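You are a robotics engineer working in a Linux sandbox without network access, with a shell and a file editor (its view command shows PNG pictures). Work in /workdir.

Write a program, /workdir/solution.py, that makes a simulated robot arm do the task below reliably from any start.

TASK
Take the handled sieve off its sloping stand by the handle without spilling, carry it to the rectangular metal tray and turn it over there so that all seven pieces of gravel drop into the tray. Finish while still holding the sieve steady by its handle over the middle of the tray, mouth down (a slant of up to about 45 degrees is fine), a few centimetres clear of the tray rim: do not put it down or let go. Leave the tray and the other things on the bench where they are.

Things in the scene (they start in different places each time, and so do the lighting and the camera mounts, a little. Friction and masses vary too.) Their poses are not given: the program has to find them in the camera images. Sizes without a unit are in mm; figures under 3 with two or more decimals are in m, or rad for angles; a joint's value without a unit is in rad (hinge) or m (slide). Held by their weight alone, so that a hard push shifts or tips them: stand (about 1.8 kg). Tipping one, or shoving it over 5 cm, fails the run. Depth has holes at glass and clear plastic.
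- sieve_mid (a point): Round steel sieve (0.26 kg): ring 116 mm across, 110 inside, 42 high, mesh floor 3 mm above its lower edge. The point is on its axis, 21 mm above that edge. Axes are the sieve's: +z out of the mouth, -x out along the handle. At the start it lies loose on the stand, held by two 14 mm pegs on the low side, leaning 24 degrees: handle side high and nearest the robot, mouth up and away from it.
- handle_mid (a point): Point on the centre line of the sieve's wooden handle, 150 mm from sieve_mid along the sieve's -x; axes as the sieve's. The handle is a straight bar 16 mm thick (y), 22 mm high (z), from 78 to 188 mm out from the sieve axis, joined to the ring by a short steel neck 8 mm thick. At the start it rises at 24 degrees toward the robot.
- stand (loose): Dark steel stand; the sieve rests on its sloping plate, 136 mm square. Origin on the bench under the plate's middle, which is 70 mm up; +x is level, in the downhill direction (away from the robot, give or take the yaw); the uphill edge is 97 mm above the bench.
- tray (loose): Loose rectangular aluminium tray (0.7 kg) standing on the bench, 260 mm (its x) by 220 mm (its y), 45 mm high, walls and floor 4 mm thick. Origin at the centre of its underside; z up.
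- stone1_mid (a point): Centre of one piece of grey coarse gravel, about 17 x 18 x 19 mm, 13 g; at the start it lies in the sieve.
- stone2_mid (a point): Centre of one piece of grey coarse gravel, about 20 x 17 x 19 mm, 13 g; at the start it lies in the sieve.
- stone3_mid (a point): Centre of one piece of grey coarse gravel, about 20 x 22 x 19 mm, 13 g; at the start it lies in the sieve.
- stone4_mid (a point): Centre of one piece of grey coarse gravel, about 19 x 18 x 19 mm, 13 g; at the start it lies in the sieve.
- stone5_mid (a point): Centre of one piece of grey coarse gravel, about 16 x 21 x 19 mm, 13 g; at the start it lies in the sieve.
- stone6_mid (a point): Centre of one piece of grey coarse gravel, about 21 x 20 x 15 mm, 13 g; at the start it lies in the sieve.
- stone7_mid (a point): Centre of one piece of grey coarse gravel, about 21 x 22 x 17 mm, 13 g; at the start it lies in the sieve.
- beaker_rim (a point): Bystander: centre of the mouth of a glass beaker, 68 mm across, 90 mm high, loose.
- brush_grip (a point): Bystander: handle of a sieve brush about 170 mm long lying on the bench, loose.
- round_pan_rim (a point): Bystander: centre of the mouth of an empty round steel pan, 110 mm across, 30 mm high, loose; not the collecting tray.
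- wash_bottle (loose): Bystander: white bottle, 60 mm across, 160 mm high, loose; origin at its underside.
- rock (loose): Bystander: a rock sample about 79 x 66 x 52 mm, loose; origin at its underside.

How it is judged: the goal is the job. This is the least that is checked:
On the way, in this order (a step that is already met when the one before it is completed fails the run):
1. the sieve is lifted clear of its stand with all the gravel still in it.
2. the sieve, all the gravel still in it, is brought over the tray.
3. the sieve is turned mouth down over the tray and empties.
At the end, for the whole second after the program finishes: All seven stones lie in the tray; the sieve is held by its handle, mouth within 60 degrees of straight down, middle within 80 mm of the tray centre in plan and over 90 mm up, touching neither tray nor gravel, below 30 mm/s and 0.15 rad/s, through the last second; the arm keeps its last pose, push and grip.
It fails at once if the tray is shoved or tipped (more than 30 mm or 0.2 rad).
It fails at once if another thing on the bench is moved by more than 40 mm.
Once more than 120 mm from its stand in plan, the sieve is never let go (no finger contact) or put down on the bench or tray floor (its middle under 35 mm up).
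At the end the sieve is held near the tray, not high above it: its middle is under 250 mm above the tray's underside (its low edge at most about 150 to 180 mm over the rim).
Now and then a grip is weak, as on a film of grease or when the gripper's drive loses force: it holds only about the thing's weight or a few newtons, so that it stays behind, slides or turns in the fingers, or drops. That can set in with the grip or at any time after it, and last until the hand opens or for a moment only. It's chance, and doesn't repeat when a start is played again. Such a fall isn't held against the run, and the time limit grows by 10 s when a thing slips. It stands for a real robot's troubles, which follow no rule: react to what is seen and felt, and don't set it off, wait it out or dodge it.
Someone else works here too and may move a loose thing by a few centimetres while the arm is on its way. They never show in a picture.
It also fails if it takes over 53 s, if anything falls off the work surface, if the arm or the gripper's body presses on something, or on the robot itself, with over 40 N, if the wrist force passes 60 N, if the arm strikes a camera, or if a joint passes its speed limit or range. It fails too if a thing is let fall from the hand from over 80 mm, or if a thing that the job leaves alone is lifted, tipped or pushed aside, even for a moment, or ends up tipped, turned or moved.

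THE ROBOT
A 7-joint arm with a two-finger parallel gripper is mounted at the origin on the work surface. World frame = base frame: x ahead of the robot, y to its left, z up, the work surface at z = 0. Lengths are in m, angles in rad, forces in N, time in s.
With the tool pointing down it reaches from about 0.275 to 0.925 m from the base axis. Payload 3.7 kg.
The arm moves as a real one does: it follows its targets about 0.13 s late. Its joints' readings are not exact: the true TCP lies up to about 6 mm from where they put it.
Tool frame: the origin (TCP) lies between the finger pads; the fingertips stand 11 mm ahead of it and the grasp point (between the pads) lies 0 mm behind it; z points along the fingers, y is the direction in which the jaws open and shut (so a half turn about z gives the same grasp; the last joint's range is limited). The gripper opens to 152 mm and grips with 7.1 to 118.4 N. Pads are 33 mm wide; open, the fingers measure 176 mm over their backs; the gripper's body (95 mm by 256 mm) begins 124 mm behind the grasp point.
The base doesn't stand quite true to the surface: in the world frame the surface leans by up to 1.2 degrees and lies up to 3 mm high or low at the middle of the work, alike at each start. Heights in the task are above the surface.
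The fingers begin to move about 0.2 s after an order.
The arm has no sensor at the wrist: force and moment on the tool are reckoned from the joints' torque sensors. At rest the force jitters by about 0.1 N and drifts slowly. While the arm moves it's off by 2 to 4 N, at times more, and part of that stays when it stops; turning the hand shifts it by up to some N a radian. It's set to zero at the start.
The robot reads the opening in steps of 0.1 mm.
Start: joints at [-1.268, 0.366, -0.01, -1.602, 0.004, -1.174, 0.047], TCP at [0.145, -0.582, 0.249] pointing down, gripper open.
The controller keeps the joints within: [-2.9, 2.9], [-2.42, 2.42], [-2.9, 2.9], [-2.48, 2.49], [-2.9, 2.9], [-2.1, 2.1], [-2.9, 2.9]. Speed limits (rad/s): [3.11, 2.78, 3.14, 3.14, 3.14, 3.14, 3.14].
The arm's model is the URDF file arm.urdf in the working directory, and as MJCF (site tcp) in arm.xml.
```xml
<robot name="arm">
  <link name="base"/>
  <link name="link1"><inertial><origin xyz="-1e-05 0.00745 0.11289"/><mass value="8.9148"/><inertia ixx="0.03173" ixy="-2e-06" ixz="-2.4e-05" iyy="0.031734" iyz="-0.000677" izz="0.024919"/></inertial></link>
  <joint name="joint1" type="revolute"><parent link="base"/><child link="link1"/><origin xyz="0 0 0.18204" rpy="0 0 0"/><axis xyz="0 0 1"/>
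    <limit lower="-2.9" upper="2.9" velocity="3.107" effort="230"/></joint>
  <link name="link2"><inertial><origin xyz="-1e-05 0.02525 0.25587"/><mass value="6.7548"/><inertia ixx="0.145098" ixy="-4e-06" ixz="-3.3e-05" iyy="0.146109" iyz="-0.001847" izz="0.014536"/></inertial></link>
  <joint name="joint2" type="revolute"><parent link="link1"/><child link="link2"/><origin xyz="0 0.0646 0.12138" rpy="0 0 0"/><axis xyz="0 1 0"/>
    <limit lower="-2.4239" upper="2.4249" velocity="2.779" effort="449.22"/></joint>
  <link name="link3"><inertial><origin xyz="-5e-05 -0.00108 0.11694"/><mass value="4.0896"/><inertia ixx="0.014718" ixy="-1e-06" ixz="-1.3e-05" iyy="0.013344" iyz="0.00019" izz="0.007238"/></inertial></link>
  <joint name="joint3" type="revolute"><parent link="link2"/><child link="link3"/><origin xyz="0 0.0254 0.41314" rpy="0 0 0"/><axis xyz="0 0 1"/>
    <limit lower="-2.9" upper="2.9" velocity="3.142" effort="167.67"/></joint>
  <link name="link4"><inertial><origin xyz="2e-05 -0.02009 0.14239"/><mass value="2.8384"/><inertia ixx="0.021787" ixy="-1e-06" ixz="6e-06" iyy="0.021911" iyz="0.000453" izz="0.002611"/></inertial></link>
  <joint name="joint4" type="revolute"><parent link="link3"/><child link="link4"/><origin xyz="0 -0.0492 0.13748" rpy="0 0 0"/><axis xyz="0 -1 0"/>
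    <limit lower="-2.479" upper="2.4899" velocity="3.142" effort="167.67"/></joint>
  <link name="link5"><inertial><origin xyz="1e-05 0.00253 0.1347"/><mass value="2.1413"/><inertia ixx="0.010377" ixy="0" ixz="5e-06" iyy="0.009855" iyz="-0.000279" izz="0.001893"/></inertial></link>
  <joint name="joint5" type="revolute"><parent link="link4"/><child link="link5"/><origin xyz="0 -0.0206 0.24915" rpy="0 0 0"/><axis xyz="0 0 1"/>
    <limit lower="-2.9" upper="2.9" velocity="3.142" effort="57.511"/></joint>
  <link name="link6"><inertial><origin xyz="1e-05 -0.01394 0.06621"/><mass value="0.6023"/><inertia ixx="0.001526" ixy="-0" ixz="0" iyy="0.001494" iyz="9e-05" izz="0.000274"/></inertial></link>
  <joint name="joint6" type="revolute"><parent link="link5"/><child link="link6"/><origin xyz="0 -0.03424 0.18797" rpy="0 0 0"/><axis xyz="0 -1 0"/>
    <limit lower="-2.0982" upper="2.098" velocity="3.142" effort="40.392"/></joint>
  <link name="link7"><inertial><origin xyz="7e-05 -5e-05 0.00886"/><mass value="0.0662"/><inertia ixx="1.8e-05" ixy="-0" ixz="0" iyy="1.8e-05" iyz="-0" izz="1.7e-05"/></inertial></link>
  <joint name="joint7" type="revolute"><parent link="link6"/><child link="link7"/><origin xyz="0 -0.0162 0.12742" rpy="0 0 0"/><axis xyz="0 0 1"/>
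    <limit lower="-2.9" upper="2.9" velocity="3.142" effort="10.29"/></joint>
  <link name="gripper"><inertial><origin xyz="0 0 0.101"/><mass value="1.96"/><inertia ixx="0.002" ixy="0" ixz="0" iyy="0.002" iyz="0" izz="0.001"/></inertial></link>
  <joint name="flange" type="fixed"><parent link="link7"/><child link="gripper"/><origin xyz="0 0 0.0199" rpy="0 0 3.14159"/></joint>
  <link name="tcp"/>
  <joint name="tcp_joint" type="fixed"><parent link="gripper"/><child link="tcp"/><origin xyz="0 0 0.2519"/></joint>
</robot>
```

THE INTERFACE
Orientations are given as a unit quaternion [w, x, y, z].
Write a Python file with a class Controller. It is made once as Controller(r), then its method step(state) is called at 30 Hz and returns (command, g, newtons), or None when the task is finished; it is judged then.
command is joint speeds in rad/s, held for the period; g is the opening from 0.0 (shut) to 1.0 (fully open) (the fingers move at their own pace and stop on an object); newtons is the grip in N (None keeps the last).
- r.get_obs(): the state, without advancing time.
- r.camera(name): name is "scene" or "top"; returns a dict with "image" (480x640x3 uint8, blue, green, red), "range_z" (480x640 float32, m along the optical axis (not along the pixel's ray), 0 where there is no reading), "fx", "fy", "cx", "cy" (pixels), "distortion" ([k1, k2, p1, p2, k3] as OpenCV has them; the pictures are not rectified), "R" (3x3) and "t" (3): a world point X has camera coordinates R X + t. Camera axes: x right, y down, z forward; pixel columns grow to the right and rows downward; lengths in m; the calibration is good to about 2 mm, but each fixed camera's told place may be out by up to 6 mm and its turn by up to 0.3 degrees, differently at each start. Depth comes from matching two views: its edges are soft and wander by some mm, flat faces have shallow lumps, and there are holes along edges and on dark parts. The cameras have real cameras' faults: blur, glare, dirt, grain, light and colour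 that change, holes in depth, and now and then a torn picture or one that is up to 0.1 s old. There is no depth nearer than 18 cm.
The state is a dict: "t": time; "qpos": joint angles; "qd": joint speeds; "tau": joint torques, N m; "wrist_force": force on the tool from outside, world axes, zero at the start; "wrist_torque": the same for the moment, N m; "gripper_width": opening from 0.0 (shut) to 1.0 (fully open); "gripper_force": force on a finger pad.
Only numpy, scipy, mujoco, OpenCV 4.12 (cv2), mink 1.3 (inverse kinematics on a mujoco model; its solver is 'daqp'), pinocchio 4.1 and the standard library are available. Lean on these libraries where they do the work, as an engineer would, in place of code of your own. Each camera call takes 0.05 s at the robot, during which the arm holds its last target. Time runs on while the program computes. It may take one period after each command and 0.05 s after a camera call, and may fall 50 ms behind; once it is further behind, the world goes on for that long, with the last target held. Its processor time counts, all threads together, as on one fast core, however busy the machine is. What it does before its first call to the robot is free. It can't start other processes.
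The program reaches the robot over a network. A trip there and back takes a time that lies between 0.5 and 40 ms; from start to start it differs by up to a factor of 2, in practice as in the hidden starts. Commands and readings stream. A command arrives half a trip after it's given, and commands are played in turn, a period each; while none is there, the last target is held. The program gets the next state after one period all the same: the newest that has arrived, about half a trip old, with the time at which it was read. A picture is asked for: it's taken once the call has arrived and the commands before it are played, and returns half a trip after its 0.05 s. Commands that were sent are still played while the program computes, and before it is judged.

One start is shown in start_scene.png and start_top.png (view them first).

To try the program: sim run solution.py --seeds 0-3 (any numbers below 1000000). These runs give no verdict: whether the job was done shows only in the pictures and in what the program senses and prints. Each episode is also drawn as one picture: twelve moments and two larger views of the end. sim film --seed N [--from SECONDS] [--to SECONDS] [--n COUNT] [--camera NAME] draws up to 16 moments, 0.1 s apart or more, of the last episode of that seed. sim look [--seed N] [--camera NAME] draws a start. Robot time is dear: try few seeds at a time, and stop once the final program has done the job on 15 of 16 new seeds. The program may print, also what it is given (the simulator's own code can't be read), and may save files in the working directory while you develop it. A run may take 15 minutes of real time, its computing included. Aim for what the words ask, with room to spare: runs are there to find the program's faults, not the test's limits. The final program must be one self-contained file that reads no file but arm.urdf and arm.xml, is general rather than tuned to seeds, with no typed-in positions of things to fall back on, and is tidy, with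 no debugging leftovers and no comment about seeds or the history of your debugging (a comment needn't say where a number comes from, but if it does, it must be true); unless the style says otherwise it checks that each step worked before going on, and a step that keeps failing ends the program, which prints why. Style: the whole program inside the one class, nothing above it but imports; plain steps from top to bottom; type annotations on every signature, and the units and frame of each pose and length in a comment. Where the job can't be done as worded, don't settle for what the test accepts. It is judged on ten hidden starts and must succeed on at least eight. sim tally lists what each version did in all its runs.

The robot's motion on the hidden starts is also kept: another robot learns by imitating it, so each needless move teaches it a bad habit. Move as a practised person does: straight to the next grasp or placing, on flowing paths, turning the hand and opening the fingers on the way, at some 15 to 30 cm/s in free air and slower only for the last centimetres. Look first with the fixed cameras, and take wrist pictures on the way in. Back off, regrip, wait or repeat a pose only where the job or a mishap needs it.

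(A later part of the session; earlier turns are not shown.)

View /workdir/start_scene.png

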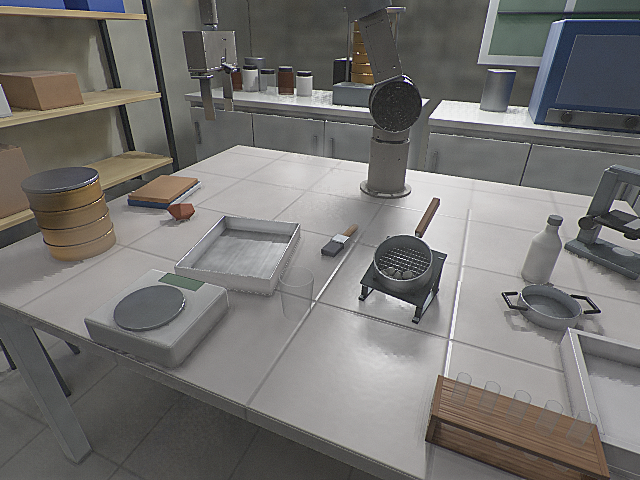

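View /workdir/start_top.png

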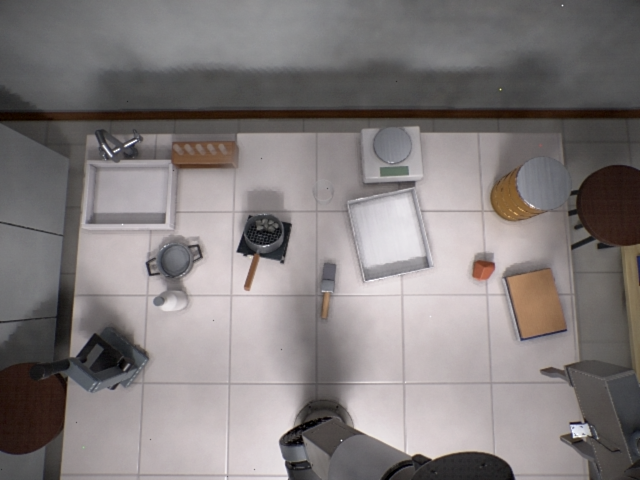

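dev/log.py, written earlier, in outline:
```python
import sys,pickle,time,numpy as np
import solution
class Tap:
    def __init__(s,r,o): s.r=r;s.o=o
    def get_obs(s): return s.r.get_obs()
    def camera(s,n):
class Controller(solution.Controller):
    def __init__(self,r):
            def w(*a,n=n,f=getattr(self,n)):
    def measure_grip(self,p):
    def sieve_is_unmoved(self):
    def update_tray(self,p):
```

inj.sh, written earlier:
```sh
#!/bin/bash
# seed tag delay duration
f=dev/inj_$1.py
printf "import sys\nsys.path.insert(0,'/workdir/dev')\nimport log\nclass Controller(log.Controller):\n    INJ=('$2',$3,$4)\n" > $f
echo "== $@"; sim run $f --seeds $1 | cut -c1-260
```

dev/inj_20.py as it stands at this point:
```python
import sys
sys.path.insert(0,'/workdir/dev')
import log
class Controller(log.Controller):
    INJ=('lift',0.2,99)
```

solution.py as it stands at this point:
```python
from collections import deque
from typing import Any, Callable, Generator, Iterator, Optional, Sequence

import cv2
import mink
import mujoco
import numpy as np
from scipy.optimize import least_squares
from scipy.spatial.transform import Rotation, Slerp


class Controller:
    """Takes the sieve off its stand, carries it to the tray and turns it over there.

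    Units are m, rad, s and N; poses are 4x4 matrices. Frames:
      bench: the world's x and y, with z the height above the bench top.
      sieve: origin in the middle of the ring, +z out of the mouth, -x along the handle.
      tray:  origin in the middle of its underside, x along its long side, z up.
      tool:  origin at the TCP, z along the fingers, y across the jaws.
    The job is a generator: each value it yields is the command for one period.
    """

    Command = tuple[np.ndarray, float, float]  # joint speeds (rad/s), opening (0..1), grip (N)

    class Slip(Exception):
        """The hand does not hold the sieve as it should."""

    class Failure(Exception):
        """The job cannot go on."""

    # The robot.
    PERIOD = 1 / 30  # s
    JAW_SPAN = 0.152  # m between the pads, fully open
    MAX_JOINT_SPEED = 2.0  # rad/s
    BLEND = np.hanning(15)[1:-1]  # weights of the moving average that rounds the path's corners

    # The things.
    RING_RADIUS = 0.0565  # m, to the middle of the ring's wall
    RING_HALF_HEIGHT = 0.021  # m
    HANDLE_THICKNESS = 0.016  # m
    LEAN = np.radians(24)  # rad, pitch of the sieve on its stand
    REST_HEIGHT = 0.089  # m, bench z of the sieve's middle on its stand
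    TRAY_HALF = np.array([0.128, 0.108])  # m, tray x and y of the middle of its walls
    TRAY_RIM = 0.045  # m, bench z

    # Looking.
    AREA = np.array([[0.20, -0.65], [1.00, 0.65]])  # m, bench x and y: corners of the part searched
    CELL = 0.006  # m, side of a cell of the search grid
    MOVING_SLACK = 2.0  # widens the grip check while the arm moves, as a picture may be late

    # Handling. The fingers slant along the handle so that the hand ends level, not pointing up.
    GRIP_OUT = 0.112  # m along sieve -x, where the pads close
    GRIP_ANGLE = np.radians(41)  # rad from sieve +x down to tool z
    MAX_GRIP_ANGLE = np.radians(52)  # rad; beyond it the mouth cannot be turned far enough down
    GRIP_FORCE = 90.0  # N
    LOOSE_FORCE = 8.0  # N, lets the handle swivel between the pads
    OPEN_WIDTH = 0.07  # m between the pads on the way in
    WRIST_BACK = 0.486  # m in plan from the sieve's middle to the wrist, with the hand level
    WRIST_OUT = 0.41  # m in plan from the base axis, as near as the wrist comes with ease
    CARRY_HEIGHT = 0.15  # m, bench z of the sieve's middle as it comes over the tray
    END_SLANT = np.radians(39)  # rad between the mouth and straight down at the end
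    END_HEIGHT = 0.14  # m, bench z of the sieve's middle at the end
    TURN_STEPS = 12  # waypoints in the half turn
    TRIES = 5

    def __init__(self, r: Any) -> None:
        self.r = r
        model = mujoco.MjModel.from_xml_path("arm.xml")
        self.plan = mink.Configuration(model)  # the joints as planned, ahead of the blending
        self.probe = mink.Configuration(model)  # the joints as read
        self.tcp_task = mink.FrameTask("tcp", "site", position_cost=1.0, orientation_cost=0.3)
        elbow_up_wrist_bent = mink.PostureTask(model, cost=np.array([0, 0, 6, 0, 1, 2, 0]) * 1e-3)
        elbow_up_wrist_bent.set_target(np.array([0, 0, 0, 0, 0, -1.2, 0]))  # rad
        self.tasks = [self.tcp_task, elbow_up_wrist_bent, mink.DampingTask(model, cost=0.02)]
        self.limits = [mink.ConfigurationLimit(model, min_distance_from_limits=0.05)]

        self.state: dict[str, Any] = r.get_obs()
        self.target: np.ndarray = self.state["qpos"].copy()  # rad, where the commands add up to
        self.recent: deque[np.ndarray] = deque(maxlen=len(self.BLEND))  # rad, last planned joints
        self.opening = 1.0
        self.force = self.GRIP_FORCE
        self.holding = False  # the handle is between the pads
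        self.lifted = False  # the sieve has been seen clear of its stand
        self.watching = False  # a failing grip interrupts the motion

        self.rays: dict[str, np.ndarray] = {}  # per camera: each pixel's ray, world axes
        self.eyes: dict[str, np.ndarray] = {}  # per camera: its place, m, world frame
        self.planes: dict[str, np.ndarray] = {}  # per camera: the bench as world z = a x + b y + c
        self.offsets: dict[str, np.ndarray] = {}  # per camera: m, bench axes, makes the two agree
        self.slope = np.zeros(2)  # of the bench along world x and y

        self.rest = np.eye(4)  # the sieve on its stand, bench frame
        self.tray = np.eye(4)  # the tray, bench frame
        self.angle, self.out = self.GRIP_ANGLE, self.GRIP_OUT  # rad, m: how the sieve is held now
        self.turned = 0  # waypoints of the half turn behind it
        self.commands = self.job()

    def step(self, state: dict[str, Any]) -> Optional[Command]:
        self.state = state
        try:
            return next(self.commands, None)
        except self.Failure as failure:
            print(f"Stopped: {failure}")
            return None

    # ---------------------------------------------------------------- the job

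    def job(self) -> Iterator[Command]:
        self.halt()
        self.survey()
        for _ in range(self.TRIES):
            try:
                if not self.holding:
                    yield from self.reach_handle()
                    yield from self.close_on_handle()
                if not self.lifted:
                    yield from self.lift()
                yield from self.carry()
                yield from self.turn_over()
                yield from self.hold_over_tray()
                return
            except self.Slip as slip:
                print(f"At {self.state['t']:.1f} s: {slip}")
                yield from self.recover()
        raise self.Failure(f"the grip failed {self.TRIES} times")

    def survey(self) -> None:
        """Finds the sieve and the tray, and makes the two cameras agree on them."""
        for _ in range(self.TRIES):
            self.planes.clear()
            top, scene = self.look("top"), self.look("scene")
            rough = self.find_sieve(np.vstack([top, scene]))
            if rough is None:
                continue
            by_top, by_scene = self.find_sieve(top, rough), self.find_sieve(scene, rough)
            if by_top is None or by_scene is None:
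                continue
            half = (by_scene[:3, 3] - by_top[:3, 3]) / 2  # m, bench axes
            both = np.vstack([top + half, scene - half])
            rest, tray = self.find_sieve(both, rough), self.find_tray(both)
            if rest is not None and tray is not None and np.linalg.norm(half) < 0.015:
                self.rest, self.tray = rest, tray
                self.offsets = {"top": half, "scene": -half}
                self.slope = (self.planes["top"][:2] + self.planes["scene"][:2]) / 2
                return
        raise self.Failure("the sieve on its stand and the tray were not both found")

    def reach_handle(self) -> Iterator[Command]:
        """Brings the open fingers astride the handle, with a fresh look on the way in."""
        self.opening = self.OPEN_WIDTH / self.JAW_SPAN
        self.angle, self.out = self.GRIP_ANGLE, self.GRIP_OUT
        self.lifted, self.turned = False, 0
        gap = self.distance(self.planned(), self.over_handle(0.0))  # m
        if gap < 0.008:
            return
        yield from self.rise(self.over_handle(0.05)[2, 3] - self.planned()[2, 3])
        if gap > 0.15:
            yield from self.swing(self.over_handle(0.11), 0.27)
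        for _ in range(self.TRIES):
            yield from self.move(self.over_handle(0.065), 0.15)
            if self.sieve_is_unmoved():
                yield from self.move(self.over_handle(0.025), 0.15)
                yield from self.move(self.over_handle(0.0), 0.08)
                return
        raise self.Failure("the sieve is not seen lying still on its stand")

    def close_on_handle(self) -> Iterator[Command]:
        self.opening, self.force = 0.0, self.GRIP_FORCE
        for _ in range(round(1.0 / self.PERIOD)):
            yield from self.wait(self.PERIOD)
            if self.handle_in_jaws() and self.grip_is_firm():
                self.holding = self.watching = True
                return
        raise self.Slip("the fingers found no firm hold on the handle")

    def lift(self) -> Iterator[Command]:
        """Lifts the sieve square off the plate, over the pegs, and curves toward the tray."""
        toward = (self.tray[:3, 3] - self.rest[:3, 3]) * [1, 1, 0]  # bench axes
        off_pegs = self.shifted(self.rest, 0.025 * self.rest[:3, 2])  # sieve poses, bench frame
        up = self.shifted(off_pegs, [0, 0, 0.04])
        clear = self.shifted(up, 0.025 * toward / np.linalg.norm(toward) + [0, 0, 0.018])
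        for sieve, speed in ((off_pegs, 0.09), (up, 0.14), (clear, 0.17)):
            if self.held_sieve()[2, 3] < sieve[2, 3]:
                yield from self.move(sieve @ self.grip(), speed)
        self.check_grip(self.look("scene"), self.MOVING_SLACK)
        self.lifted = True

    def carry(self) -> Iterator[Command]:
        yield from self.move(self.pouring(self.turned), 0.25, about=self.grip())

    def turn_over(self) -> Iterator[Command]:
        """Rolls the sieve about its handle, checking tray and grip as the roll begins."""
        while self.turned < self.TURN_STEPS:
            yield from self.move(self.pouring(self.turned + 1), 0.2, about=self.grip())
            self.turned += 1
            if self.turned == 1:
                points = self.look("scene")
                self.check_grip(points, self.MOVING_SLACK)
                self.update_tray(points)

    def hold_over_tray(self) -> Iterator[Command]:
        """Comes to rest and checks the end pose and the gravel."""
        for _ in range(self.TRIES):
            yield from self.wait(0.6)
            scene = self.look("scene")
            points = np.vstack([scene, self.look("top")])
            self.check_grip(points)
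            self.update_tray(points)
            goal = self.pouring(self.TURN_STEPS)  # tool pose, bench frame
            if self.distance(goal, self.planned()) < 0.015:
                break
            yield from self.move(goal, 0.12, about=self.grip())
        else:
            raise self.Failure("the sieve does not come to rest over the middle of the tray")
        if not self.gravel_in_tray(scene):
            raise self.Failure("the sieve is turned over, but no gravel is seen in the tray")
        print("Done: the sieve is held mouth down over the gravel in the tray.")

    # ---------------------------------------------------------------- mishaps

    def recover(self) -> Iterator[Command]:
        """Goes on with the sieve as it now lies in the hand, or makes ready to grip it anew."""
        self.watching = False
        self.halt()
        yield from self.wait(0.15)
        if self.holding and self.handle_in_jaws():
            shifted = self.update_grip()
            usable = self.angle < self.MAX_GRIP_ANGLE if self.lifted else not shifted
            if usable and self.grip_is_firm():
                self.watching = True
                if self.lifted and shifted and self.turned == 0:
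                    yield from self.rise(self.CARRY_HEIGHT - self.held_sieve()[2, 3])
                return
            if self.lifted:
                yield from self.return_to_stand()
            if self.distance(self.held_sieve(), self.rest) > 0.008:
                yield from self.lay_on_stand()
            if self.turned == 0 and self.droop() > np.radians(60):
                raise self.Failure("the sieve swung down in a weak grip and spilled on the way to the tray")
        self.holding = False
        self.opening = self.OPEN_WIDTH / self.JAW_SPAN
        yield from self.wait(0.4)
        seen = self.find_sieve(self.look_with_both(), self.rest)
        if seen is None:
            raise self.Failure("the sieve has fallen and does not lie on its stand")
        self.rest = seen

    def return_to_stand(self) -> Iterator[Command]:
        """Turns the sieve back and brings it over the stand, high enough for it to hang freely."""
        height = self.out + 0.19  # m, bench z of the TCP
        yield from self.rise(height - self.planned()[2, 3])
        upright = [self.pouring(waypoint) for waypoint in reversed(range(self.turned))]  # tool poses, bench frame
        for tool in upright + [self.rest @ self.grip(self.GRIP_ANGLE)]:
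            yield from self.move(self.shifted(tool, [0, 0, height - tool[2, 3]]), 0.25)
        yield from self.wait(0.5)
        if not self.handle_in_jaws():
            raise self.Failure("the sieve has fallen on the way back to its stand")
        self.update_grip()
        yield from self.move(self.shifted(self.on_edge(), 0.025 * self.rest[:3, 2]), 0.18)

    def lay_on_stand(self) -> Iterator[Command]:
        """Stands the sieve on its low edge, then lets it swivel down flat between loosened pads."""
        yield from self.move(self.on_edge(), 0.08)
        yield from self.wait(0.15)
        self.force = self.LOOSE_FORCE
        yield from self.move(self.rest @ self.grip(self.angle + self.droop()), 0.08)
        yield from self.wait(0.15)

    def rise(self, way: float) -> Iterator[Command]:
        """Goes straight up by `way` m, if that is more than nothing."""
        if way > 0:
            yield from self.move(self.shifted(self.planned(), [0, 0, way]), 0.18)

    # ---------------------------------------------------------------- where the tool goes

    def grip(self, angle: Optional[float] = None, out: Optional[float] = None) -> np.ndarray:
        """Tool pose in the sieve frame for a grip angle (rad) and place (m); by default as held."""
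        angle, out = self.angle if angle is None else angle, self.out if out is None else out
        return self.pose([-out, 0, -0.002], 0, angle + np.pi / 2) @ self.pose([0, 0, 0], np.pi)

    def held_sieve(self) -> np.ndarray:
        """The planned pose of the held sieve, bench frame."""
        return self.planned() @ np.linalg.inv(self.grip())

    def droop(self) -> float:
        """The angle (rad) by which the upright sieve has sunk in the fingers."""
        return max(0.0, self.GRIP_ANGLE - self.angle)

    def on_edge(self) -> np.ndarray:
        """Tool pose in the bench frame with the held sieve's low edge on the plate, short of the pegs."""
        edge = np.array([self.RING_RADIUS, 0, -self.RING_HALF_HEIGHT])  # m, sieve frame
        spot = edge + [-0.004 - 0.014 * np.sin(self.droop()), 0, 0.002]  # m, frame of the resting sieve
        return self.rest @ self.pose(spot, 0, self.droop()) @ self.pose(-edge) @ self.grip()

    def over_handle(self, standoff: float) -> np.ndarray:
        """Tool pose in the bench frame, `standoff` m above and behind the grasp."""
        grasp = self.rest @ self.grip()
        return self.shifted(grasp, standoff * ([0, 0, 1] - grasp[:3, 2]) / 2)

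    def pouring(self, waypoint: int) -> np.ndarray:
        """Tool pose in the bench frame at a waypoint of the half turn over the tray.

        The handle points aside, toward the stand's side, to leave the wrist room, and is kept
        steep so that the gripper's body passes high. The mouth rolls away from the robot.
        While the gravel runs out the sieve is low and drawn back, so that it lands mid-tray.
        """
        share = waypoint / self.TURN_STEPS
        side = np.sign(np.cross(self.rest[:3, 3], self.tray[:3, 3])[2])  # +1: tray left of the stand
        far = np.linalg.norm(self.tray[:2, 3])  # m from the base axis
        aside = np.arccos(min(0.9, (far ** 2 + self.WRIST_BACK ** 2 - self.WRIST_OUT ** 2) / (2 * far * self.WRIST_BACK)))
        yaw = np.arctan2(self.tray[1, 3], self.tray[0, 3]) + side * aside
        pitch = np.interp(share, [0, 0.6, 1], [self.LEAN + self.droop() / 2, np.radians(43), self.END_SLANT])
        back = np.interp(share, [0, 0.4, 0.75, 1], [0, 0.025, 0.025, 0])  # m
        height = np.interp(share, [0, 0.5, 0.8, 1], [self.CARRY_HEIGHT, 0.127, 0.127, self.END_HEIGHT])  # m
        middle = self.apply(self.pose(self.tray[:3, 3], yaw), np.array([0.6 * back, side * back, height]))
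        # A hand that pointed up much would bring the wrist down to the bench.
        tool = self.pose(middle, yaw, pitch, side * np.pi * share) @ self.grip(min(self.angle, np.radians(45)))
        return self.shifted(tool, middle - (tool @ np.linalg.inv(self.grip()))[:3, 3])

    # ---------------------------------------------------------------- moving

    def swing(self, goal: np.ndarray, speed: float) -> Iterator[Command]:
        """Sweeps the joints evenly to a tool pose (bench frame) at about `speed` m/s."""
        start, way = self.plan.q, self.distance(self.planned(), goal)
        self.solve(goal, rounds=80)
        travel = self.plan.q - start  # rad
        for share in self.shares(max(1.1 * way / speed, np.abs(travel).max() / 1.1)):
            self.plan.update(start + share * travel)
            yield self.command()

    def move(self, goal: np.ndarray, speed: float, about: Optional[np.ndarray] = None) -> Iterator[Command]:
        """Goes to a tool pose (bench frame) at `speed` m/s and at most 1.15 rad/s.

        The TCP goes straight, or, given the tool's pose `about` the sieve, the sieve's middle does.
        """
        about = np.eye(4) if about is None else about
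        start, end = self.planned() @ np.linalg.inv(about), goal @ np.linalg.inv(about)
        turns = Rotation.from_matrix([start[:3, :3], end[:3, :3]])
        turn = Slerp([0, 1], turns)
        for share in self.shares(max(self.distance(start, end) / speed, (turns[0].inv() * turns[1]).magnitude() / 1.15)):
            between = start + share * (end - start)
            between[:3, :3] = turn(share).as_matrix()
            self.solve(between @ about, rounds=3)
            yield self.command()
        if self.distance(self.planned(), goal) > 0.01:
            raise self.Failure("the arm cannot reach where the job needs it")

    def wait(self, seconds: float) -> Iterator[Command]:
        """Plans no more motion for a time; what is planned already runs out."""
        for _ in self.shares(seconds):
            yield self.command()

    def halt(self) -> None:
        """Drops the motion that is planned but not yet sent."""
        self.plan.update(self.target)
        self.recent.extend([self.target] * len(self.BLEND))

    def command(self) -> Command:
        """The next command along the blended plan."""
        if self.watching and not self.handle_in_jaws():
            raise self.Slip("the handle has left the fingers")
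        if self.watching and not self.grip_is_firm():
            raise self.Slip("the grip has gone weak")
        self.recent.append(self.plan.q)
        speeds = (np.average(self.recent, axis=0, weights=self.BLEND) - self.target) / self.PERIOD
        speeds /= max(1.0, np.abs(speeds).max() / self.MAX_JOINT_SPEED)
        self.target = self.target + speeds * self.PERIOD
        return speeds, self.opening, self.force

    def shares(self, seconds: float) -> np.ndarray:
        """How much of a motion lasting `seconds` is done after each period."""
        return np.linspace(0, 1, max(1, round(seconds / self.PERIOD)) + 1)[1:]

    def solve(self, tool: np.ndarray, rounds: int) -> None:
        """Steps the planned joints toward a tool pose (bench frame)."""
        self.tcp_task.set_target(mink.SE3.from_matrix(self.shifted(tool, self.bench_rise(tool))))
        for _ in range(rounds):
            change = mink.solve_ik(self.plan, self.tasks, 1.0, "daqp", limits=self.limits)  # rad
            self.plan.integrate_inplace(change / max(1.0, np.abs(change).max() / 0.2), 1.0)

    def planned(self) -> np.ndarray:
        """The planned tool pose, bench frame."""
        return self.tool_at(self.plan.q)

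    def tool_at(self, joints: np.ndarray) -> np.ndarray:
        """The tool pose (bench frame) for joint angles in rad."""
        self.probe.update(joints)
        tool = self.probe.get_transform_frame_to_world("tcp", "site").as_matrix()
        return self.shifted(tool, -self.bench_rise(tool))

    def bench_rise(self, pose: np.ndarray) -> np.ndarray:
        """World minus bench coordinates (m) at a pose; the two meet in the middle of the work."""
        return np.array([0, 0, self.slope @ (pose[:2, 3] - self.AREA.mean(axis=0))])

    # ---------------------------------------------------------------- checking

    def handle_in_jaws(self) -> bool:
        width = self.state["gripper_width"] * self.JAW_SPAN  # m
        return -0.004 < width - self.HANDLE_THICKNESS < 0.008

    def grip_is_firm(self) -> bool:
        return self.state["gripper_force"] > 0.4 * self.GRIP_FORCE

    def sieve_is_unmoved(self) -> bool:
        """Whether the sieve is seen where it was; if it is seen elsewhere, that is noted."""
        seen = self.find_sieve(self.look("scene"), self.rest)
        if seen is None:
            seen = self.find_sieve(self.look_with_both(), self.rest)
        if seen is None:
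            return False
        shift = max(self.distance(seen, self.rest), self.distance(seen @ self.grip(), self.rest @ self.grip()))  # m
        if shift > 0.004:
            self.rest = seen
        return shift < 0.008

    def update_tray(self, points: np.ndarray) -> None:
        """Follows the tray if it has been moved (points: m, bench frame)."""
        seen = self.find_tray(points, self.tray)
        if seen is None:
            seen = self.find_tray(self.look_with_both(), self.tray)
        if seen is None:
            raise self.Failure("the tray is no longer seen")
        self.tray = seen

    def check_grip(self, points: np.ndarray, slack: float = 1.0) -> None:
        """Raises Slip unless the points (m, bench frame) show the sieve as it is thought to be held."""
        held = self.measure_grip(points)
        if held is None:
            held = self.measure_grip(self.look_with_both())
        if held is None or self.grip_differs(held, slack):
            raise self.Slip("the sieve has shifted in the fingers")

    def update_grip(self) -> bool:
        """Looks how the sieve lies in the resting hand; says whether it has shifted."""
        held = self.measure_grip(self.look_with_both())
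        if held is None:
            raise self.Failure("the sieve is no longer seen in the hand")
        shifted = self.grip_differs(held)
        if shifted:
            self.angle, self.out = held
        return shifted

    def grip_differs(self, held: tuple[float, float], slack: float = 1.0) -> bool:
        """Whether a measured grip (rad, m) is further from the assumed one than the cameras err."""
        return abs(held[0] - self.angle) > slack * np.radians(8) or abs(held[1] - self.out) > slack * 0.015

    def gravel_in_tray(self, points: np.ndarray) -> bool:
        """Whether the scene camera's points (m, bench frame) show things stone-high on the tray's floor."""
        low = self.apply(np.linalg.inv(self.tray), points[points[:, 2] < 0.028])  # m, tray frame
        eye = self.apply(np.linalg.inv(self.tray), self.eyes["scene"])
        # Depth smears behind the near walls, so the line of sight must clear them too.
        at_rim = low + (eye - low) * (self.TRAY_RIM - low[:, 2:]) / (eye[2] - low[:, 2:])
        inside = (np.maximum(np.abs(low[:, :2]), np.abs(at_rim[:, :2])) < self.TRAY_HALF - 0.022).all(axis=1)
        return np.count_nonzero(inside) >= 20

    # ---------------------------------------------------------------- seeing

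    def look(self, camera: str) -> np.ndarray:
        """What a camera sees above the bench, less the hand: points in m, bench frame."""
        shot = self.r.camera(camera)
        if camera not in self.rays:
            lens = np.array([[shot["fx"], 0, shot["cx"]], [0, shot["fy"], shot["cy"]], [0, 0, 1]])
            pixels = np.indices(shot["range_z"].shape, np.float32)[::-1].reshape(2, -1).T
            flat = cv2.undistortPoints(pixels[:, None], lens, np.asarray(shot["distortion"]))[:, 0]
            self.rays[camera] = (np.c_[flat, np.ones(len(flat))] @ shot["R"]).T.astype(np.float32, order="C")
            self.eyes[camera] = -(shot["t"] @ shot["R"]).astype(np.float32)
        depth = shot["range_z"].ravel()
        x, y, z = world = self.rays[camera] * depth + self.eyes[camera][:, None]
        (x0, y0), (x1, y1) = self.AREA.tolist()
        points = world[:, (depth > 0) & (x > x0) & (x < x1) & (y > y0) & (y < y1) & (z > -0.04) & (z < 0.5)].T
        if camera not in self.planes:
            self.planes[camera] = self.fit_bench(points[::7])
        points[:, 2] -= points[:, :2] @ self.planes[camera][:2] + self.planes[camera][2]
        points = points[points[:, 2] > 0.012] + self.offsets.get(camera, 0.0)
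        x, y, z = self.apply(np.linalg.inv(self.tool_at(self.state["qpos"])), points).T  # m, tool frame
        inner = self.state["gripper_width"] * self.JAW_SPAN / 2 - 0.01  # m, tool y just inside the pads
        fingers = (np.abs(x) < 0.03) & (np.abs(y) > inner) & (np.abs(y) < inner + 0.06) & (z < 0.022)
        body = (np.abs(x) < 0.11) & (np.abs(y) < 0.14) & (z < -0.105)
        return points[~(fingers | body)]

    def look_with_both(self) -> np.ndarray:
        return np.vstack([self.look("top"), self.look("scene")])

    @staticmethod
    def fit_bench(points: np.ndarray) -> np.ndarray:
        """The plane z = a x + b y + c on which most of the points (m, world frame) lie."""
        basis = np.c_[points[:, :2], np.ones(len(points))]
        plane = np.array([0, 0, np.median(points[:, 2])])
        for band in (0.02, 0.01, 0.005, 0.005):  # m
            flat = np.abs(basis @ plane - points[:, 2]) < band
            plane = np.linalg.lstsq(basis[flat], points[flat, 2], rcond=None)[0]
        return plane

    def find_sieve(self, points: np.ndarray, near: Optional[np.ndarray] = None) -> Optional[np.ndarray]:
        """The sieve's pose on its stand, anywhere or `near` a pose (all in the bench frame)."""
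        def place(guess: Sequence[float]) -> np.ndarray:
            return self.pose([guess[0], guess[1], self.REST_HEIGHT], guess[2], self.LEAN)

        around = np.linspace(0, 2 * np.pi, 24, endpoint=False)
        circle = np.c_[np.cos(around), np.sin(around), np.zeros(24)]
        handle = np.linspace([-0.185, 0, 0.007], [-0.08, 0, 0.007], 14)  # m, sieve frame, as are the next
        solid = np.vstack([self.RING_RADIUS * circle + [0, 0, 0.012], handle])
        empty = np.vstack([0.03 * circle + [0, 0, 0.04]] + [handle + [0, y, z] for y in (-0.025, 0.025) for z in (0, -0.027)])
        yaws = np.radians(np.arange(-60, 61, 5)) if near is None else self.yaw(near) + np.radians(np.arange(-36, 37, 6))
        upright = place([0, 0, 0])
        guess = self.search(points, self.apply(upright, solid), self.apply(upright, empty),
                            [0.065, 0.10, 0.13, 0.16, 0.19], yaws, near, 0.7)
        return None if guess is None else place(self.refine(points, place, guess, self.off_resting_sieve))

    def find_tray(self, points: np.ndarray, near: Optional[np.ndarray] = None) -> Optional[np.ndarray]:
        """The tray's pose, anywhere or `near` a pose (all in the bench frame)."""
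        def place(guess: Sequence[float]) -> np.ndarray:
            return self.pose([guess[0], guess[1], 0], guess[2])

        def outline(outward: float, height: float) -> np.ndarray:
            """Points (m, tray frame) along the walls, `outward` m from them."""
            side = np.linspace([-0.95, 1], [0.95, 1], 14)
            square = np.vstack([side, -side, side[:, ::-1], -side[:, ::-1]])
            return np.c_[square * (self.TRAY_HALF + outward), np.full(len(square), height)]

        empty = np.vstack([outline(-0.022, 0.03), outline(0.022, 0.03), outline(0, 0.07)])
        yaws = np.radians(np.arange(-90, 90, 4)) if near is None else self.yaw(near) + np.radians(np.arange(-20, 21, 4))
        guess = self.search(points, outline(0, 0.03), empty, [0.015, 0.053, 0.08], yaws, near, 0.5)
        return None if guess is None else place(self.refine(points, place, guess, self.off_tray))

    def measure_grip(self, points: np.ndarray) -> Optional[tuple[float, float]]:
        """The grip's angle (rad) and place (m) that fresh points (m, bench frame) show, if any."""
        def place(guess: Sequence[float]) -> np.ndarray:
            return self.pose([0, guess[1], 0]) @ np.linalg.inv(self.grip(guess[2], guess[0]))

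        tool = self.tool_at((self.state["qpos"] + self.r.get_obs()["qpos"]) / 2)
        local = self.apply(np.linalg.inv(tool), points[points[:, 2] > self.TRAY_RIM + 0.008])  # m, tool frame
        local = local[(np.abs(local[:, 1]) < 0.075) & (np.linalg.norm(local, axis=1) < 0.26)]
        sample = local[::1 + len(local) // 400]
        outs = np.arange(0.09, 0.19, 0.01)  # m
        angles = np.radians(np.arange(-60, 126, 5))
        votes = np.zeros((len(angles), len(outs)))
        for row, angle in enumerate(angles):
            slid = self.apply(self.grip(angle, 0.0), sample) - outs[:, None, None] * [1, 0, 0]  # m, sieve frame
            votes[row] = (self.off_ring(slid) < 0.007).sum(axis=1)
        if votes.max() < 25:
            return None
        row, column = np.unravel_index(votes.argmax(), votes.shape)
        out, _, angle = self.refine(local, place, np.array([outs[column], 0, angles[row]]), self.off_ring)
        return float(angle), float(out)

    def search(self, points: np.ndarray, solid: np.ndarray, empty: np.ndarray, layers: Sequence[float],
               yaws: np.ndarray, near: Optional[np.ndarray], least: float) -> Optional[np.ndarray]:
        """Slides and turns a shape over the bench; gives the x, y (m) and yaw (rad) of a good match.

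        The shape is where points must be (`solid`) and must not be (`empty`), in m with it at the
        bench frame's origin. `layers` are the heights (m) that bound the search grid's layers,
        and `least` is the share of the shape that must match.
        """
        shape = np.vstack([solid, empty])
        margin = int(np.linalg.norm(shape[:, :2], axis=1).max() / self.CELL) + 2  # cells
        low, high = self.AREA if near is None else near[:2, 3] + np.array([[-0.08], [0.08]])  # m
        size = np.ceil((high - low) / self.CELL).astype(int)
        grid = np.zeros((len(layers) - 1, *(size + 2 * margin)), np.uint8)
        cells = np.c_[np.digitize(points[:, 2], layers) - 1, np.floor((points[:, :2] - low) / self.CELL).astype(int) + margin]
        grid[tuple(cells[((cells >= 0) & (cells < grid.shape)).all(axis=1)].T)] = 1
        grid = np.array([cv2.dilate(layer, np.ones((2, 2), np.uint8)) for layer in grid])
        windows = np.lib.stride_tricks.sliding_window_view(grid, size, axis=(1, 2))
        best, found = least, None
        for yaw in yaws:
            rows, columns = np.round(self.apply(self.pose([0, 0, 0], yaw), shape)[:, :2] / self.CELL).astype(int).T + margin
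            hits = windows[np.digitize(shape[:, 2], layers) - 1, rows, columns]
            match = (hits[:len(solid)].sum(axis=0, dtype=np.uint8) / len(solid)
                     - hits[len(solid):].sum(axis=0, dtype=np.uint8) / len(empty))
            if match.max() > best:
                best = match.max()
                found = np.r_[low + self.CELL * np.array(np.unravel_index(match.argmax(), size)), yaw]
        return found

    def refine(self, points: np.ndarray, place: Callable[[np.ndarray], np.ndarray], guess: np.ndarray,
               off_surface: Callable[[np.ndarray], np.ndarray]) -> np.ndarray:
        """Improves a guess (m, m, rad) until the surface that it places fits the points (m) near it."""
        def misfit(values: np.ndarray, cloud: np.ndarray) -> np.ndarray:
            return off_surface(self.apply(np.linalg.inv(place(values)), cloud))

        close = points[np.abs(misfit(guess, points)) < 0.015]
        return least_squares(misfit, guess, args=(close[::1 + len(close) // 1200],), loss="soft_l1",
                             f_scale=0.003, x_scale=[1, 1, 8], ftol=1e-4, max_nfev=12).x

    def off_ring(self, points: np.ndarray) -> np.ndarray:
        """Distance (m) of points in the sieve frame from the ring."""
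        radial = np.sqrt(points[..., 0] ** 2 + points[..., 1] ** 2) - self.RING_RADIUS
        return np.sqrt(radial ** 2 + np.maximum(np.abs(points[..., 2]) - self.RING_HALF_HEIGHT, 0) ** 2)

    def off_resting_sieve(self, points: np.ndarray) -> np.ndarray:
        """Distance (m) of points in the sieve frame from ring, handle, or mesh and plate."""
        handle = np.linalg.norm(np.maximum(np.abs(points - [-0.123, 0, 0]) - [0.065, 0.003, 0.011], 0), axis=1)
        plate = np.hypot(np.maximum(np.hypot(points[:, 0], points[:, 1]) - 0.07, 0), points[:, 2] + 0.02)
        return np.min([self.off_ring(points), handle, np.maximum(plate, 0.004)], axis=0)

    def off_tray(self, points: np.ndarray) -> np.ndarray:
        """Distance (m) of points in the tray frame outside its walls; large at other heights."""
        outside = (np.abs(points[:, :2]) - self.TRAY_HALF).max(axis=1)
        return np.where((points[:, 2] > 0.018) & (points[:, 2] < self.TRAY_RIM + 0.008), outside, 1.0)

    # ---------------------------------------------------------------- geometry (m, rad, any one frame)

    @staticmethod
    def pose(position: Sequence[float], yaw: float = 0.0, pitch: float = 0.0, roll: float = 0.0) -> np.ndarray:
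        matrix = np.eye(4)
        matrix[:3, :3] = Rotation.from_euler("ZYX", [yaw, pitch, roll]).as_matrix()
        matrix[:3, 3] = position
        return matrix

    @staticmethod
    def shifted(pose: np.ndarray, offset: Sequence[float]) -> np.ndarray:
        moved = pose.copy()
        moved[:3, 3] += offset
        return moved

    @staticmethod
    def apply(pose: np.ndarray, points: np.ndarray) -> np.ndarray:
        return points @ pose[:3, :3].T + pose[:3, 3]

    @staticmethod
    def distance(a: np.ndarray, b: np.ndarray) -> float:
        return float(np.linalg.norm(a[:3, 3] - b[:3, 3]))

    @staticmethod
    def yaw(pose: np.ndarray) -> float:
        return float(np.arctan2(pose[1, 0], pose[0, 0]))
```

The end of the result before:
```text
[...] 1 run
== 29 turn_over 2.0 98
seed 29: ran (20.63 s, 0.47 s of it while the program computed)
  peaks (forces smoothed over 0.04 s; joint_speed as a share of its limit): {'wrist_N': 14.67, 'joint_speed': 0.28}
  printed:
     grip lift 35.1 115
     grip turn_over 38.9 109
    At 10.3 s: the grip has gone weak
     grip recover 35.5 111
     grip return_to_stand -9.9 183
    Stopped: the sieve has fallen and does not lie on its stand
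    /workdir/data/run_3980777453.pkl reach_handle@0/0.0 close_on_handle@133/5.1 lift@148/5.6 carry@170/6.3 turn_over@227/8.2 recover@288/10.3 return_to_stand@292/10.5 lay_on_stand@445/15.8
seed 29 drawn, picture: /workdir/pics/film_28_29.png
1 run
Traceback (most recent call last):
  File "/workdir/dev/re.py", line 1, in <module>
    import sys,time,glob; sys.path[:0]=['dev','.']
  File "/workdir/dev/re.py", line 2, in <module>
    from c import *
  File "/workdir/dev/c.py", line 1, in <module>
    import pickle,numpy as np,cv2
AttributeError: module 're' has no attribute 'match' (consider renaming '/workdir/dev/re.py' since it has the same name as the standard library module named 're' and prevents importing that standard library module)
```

```bash
cd /workdir; mv dev/re.py dev/replay.py; rm -rf dev/__pycache__; python3 dev/replay.py data/run_3493988192.pkl data/run_3686108600.pkl data/run_3770931608.pkl data/run_3586172163.pkl
```

View /workdir/pics/film_27_28.png

View /workdir/pics/film_28_29.png

```text
data/run_3493988192.pkl
   reach_handle scene sieve 1.00 (array([ 0.9512, -0.2355]), np.float64(0.6))
   recover top 34.8 107
   recover scene 39.3 110
   recover top sieve 0.80 (array([0.7678, 2.2873]), np.float64(2.5))
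   recover scene sieve 0.99 (array([1.648 , 0.9214]), np.float64(2.2))
   lift scene 34.2 115
   turn_over scene 37.0 108
   hold_over_tray scene 40.7 117
   hold_over_tray top 42.2 118
data/run_3686108600.pkl
   reach_handle scene sieve 0.97 (array([ 0.6627, -0.3081]), np.float64(0.7))
   lift scene 29.9 113
   turn_over scene 38.6 109
   recover top 66.2 119
   recover scene 74.1 117
   return_to_stand top 85.2 121
   return_to_stand scene 95.7 124
   lay_on_stand top sieve 0.70 None
   lay_on_stand scene sieve 0.70 None
   reach_handle scene sieve 0.70 None
   reach_handle top sieve 0.70 None
   reach_handle scene sieve 0.70 None
   reach_handle scene sieve 0.70 None
   reach_handle top sieve 0.70 None
   reach_handle scene sieve 0.70 None
   reach_handle scene sieve 0.70 None
   reach_handle top sieve 0.70 None
   reach_handle scene sieve 0.70 None
   reach_handle scene sieve 0.70 None
   reach_handle top sieve 0.70 None
   reach_handle scene sieve 0.70 None
   reach_handle scene sieve 0.70 None
   reach_handle top sieve 0.70 None
   reach_handle scene sieve 0.70 None
data/run_3770931608.pkl
   reach_handle scene sieve 1.00 (array([-2.0981,  0.5651]), np.float64(0.1))
   recover top 19.8 112
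   recover scene 19.4 112
   lay_on_stand top sieve 0.74 (array([0.1814, 0.95  ]), np.float64(0.3))
   lay_on_stand scene sieve 0.87 (array([-1.187 , -0.1217]), np.float64(-1.2))
   reach_handle scene sieve 0.86 (array([-1.2674, -0.7345]), np.float64(-0.9))
   reach_handle scene sieve 0.94 (array([-2.2292, -0.073 ]), np.float64(0.2))
   reach_handle scene sieve 1.00 (array([-1.5708, -0.2844]), np.float64(-0.1))
   lift scene 36.4 115
   turn_over scene 39.4 106
   hold_over_tray scene 42.2 112
   hold_over_tray top 43.9 112
data/run_3586172163.pkl
   reach_handle scene sieve 0.97 (array([-1.2133,  0.3063]), np.float64(0.6))
   lift scene 26.2 114
   recover top 33.3 113
   recover scene 38.0 113
   lift scene 37.5 113
   recover top 8.2 118
   recover scene -9.2 115
   return_to_stand top -9.4 184
   return_to_stand scene -45.0 126
   lay_on_stand top sieve 0.88 (array([ 7.6628, -3.1439]), np.float64(-0.0))
   lay_on_stand scene sieve 1.00 (array([ 2.3621, -3.5654]), np.float64(0.9))
   reach_handle scene sieve 0.99 (array([ 1.9637, -3.7469]), np.float64(1.3))
   lift scene 33.4 112
   turn_over scene 38.4 110
   hold_over_tray scene 33.1 117
   hold_over_tray top 39.2 112
```

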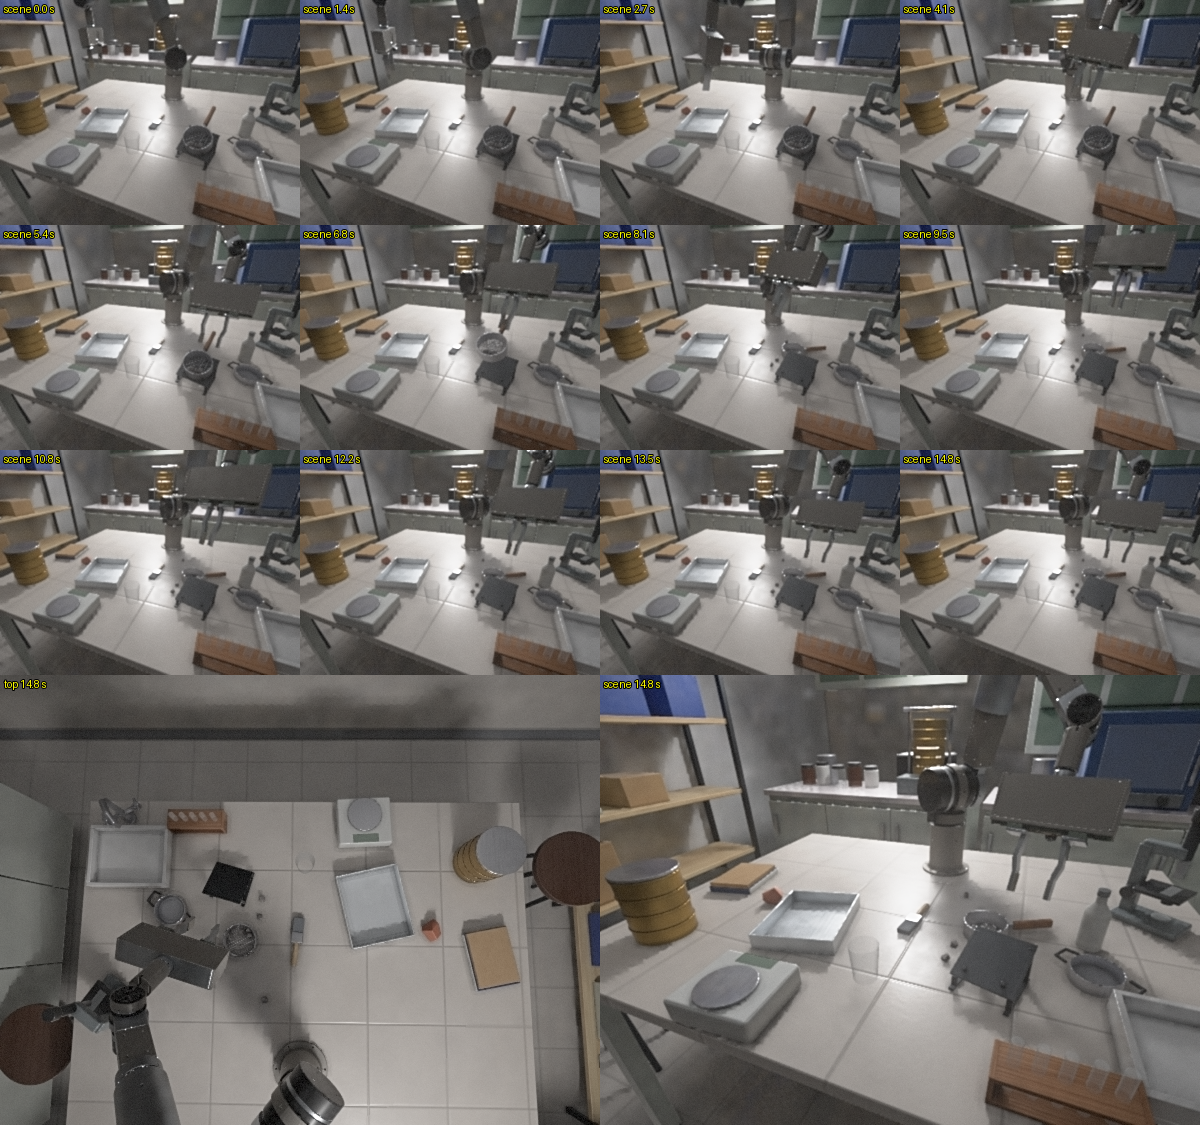

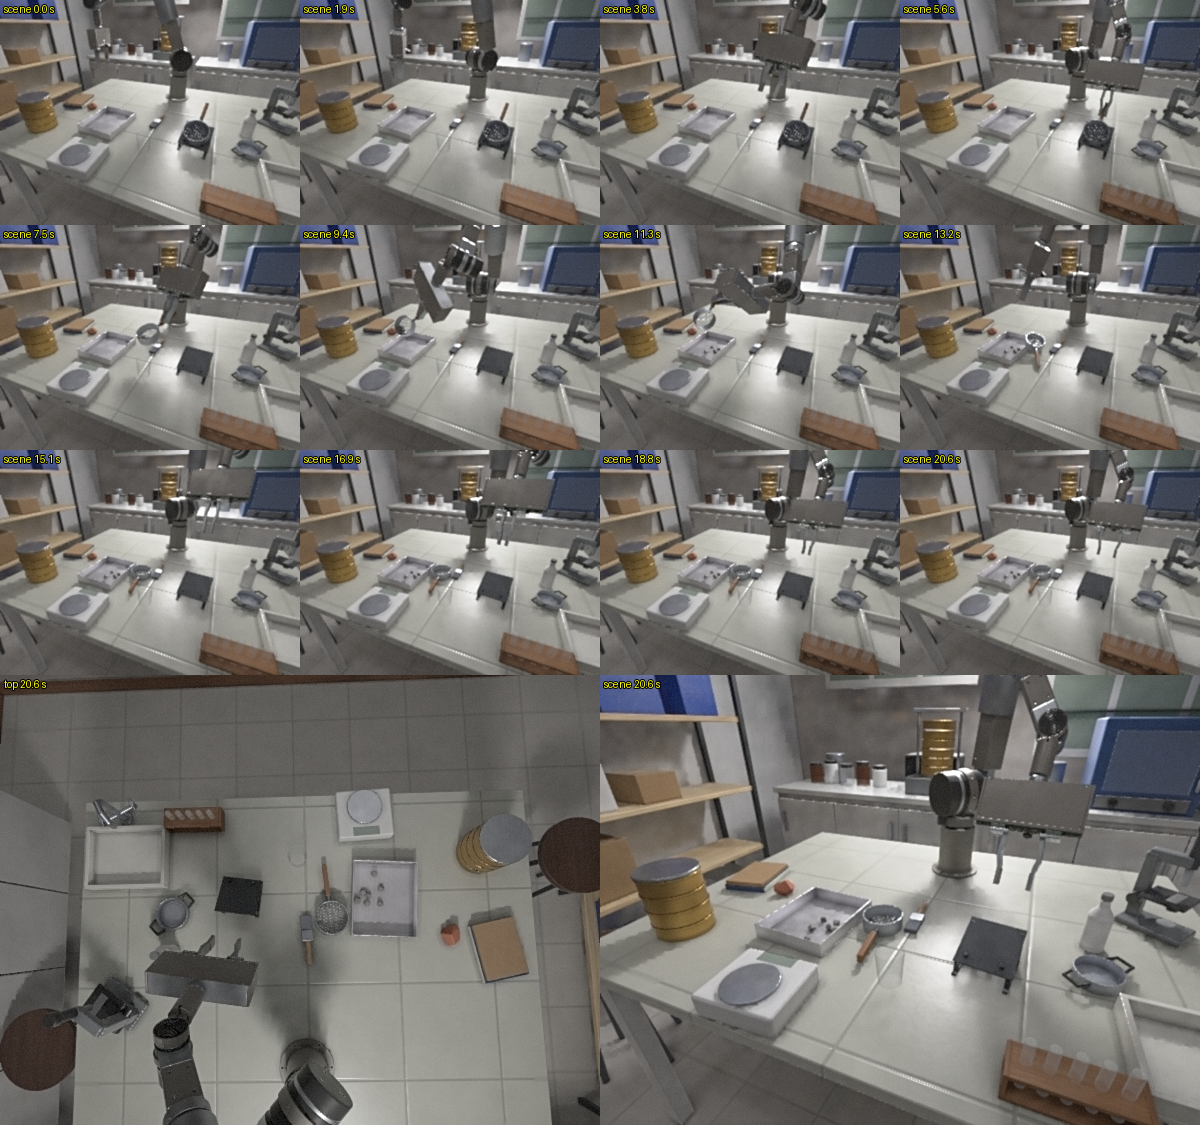

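```bash
cd /workdir; python3 - <<'E'
s=open('solution.py').read()
def rep(a,b):
    global s
    assert s.count(a)==1,(s.count(a),a)
    s=s.replace(a,b)
rep('''self.tool_at((self.state["qpos"] + self.r.get_obs()["qpos"]) / 2)''','''self.tool_at(self.state["qpos"])''')
rep("np.arange(0.09, 0.19, 0.01)  # m","np.arange(0.09, 0.165, 0.01)  # m")
rep("        return float(angle), float(out)\n","        return (float(angle), float(out)) if out < outs[-1] + 0.005 else None\n")
open('solution.py','w').write(s)
E
cat > dev/mv.py <<'E'
import sys,numpy as np
sys.path.insert(0,'/workdir/dev')
import log
class Controller(log.Controller):
    def survey(self):
        super().survey()
        self.rest=self.pose(self.rest[:3,3]+[-.025,.035,0],self.yaw(self.rest)+.15,self.LEAN)
        self.tray=self.pose(self.tray[:3,3]+[.035,-.03,0],self.yaw(self.tray)-.15)
E
sim run dev/mv.py --seeds 30 | cut -c1-250; dev/inj.sh 26 hold_over_tray 0.2 0.3; dev/inj.sh 31 lift 0.6 99;  dev/inj.sh 32 carry 0.6 0.2
```

```text
seed 30: ran (13.51 s, 0.87 s of it while the program computed)
  peaks (forces smoothed over 0.04 s; joint_speed as a share of its limit): {'wrist_N': 22.41, 'joint_speed': 0.3}
  printed:
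     sieve moved False [ 0.0261 -0.0343] -0.15153784906918483
     grip lift 33.7 111
     grip turn_over 38.3 108
     tray moved [-0.0361  0.0308]
     grip hold_over_tray 40.2 109
    Done: the sieve is held mouth down over the gravel in the tray.
    /workdir/data/run_4079282024.pkl reach_handle@0/0.0 close_on_handle@138/5.7 lift@153/6.2 carry@175/6.9 turn_over@226/8.7 hold_over_tray@310/11.5
seed 30 drawn, picture: /workdir/pics/film_29_30.png
1 run
== 26 hold_over_tray 0.2 0.3
seed 26: ran (27.72 s, 0.47 s of it while the program computed)
  peaks (forces smoothed over 0.04 s; joint_speed as a share of its limit): {'wrist_N': 23.79, 'joint_speed': 0.48}
  printed:
     grip lift 33.8 110
     grip turn_over 39.3 116
    At 10.8 s: the grip has gone weak
     grip recover 68.8 116
     grip return_to_stand 95.2 124
     grip lift 33.8 111
     grip turn_over 39.0 115
     grip hold_over_tray 37.0 115
    Done: the sieve is held mouth down over the gravel in the tray.
    /workdir/data/run_4174041279.pkl reach_handle@0/0.0 close_on_handle@128/4.8 lift@143/5.3 carry@165/6.1 turn_over@214/7.8 hold_over_tray@298/10.6 recover@305/10.8 return_to_stand@309/11.0 lay_on_stand@486/17.1 reach_handle@517/18.1 close_on_handle@566/19.9 
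seed 26 drawn, picture: /workdir/pics/film_30_26.png
1 run
== 31 lift 0.6 99
seed 31: ran (15.14 s, 1.25 s of it while the program computed)
  peaks (forces smoothed over 0.04 s; joint_speed as a share of its limit): {'wrist_N': 10.79, 'joint_speed': 0.28}
  printed:
    At 5.2 s: the grip has gone weak
     grip recover 20.7 112
     grip lift 38.4 111
     grip turn_over 40.5 109
     grip hold_over_tray 42.1 111
    Done: the sieve is held mouth down over the gravel in the tray.
    /workdir/data/run_4255866731.pkl reach_handle@0/0.0 close_on_handle@81/4.1 lift@96/4.6 recover@115/5.2 lay_on_stand@119/5.4 reach_handle@169/7.1 close_on_handle@169/7.1 lift@184/7.7 carry@207/8.5 turn_over@259/10.3 hold_over_tray@343/13.1
seed 31 drawn, picture: /workdir/pics/film_31_31.png
1 run
== 32 carry 0.6 0.2
seed 32: ran (18.98 s, 0.32 s of it while the program computed)
  peaks (forces smoothed over 0.04 s; joint_speed as a share of its limit): {'wrist_N': 15.61, 'joint_speed': 0.33}
  printed:
     grip lift 38.5 111
    At 5.3 s: the grip has gone weak
     grip recover 22.3 113
     grip return_to_stand 0.2 113
     grip lift 38.3 111
     grip turn_over 40.5 114
     grip hold_over_tray 42.6 113
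    Done: the sieve is held mouth down over the gravel in the tray.
    /workdir/data/run_4340964380.pkl reach_handle@0/0.0 close_on_handle@89/3.4 lift@104/3.9 carry@126/4.7 recover@145/5.3 return_to_stand@149/5.5 lay_on_stand@210/7.7 reach_handle@282/10.1 close_on_handle@310/11.2 lift@325/11.7 carry@347/12.4 turn_over@396/14.
seed 32 drawn, picture: /workdir/pics/film_32_32.png
1 run
```

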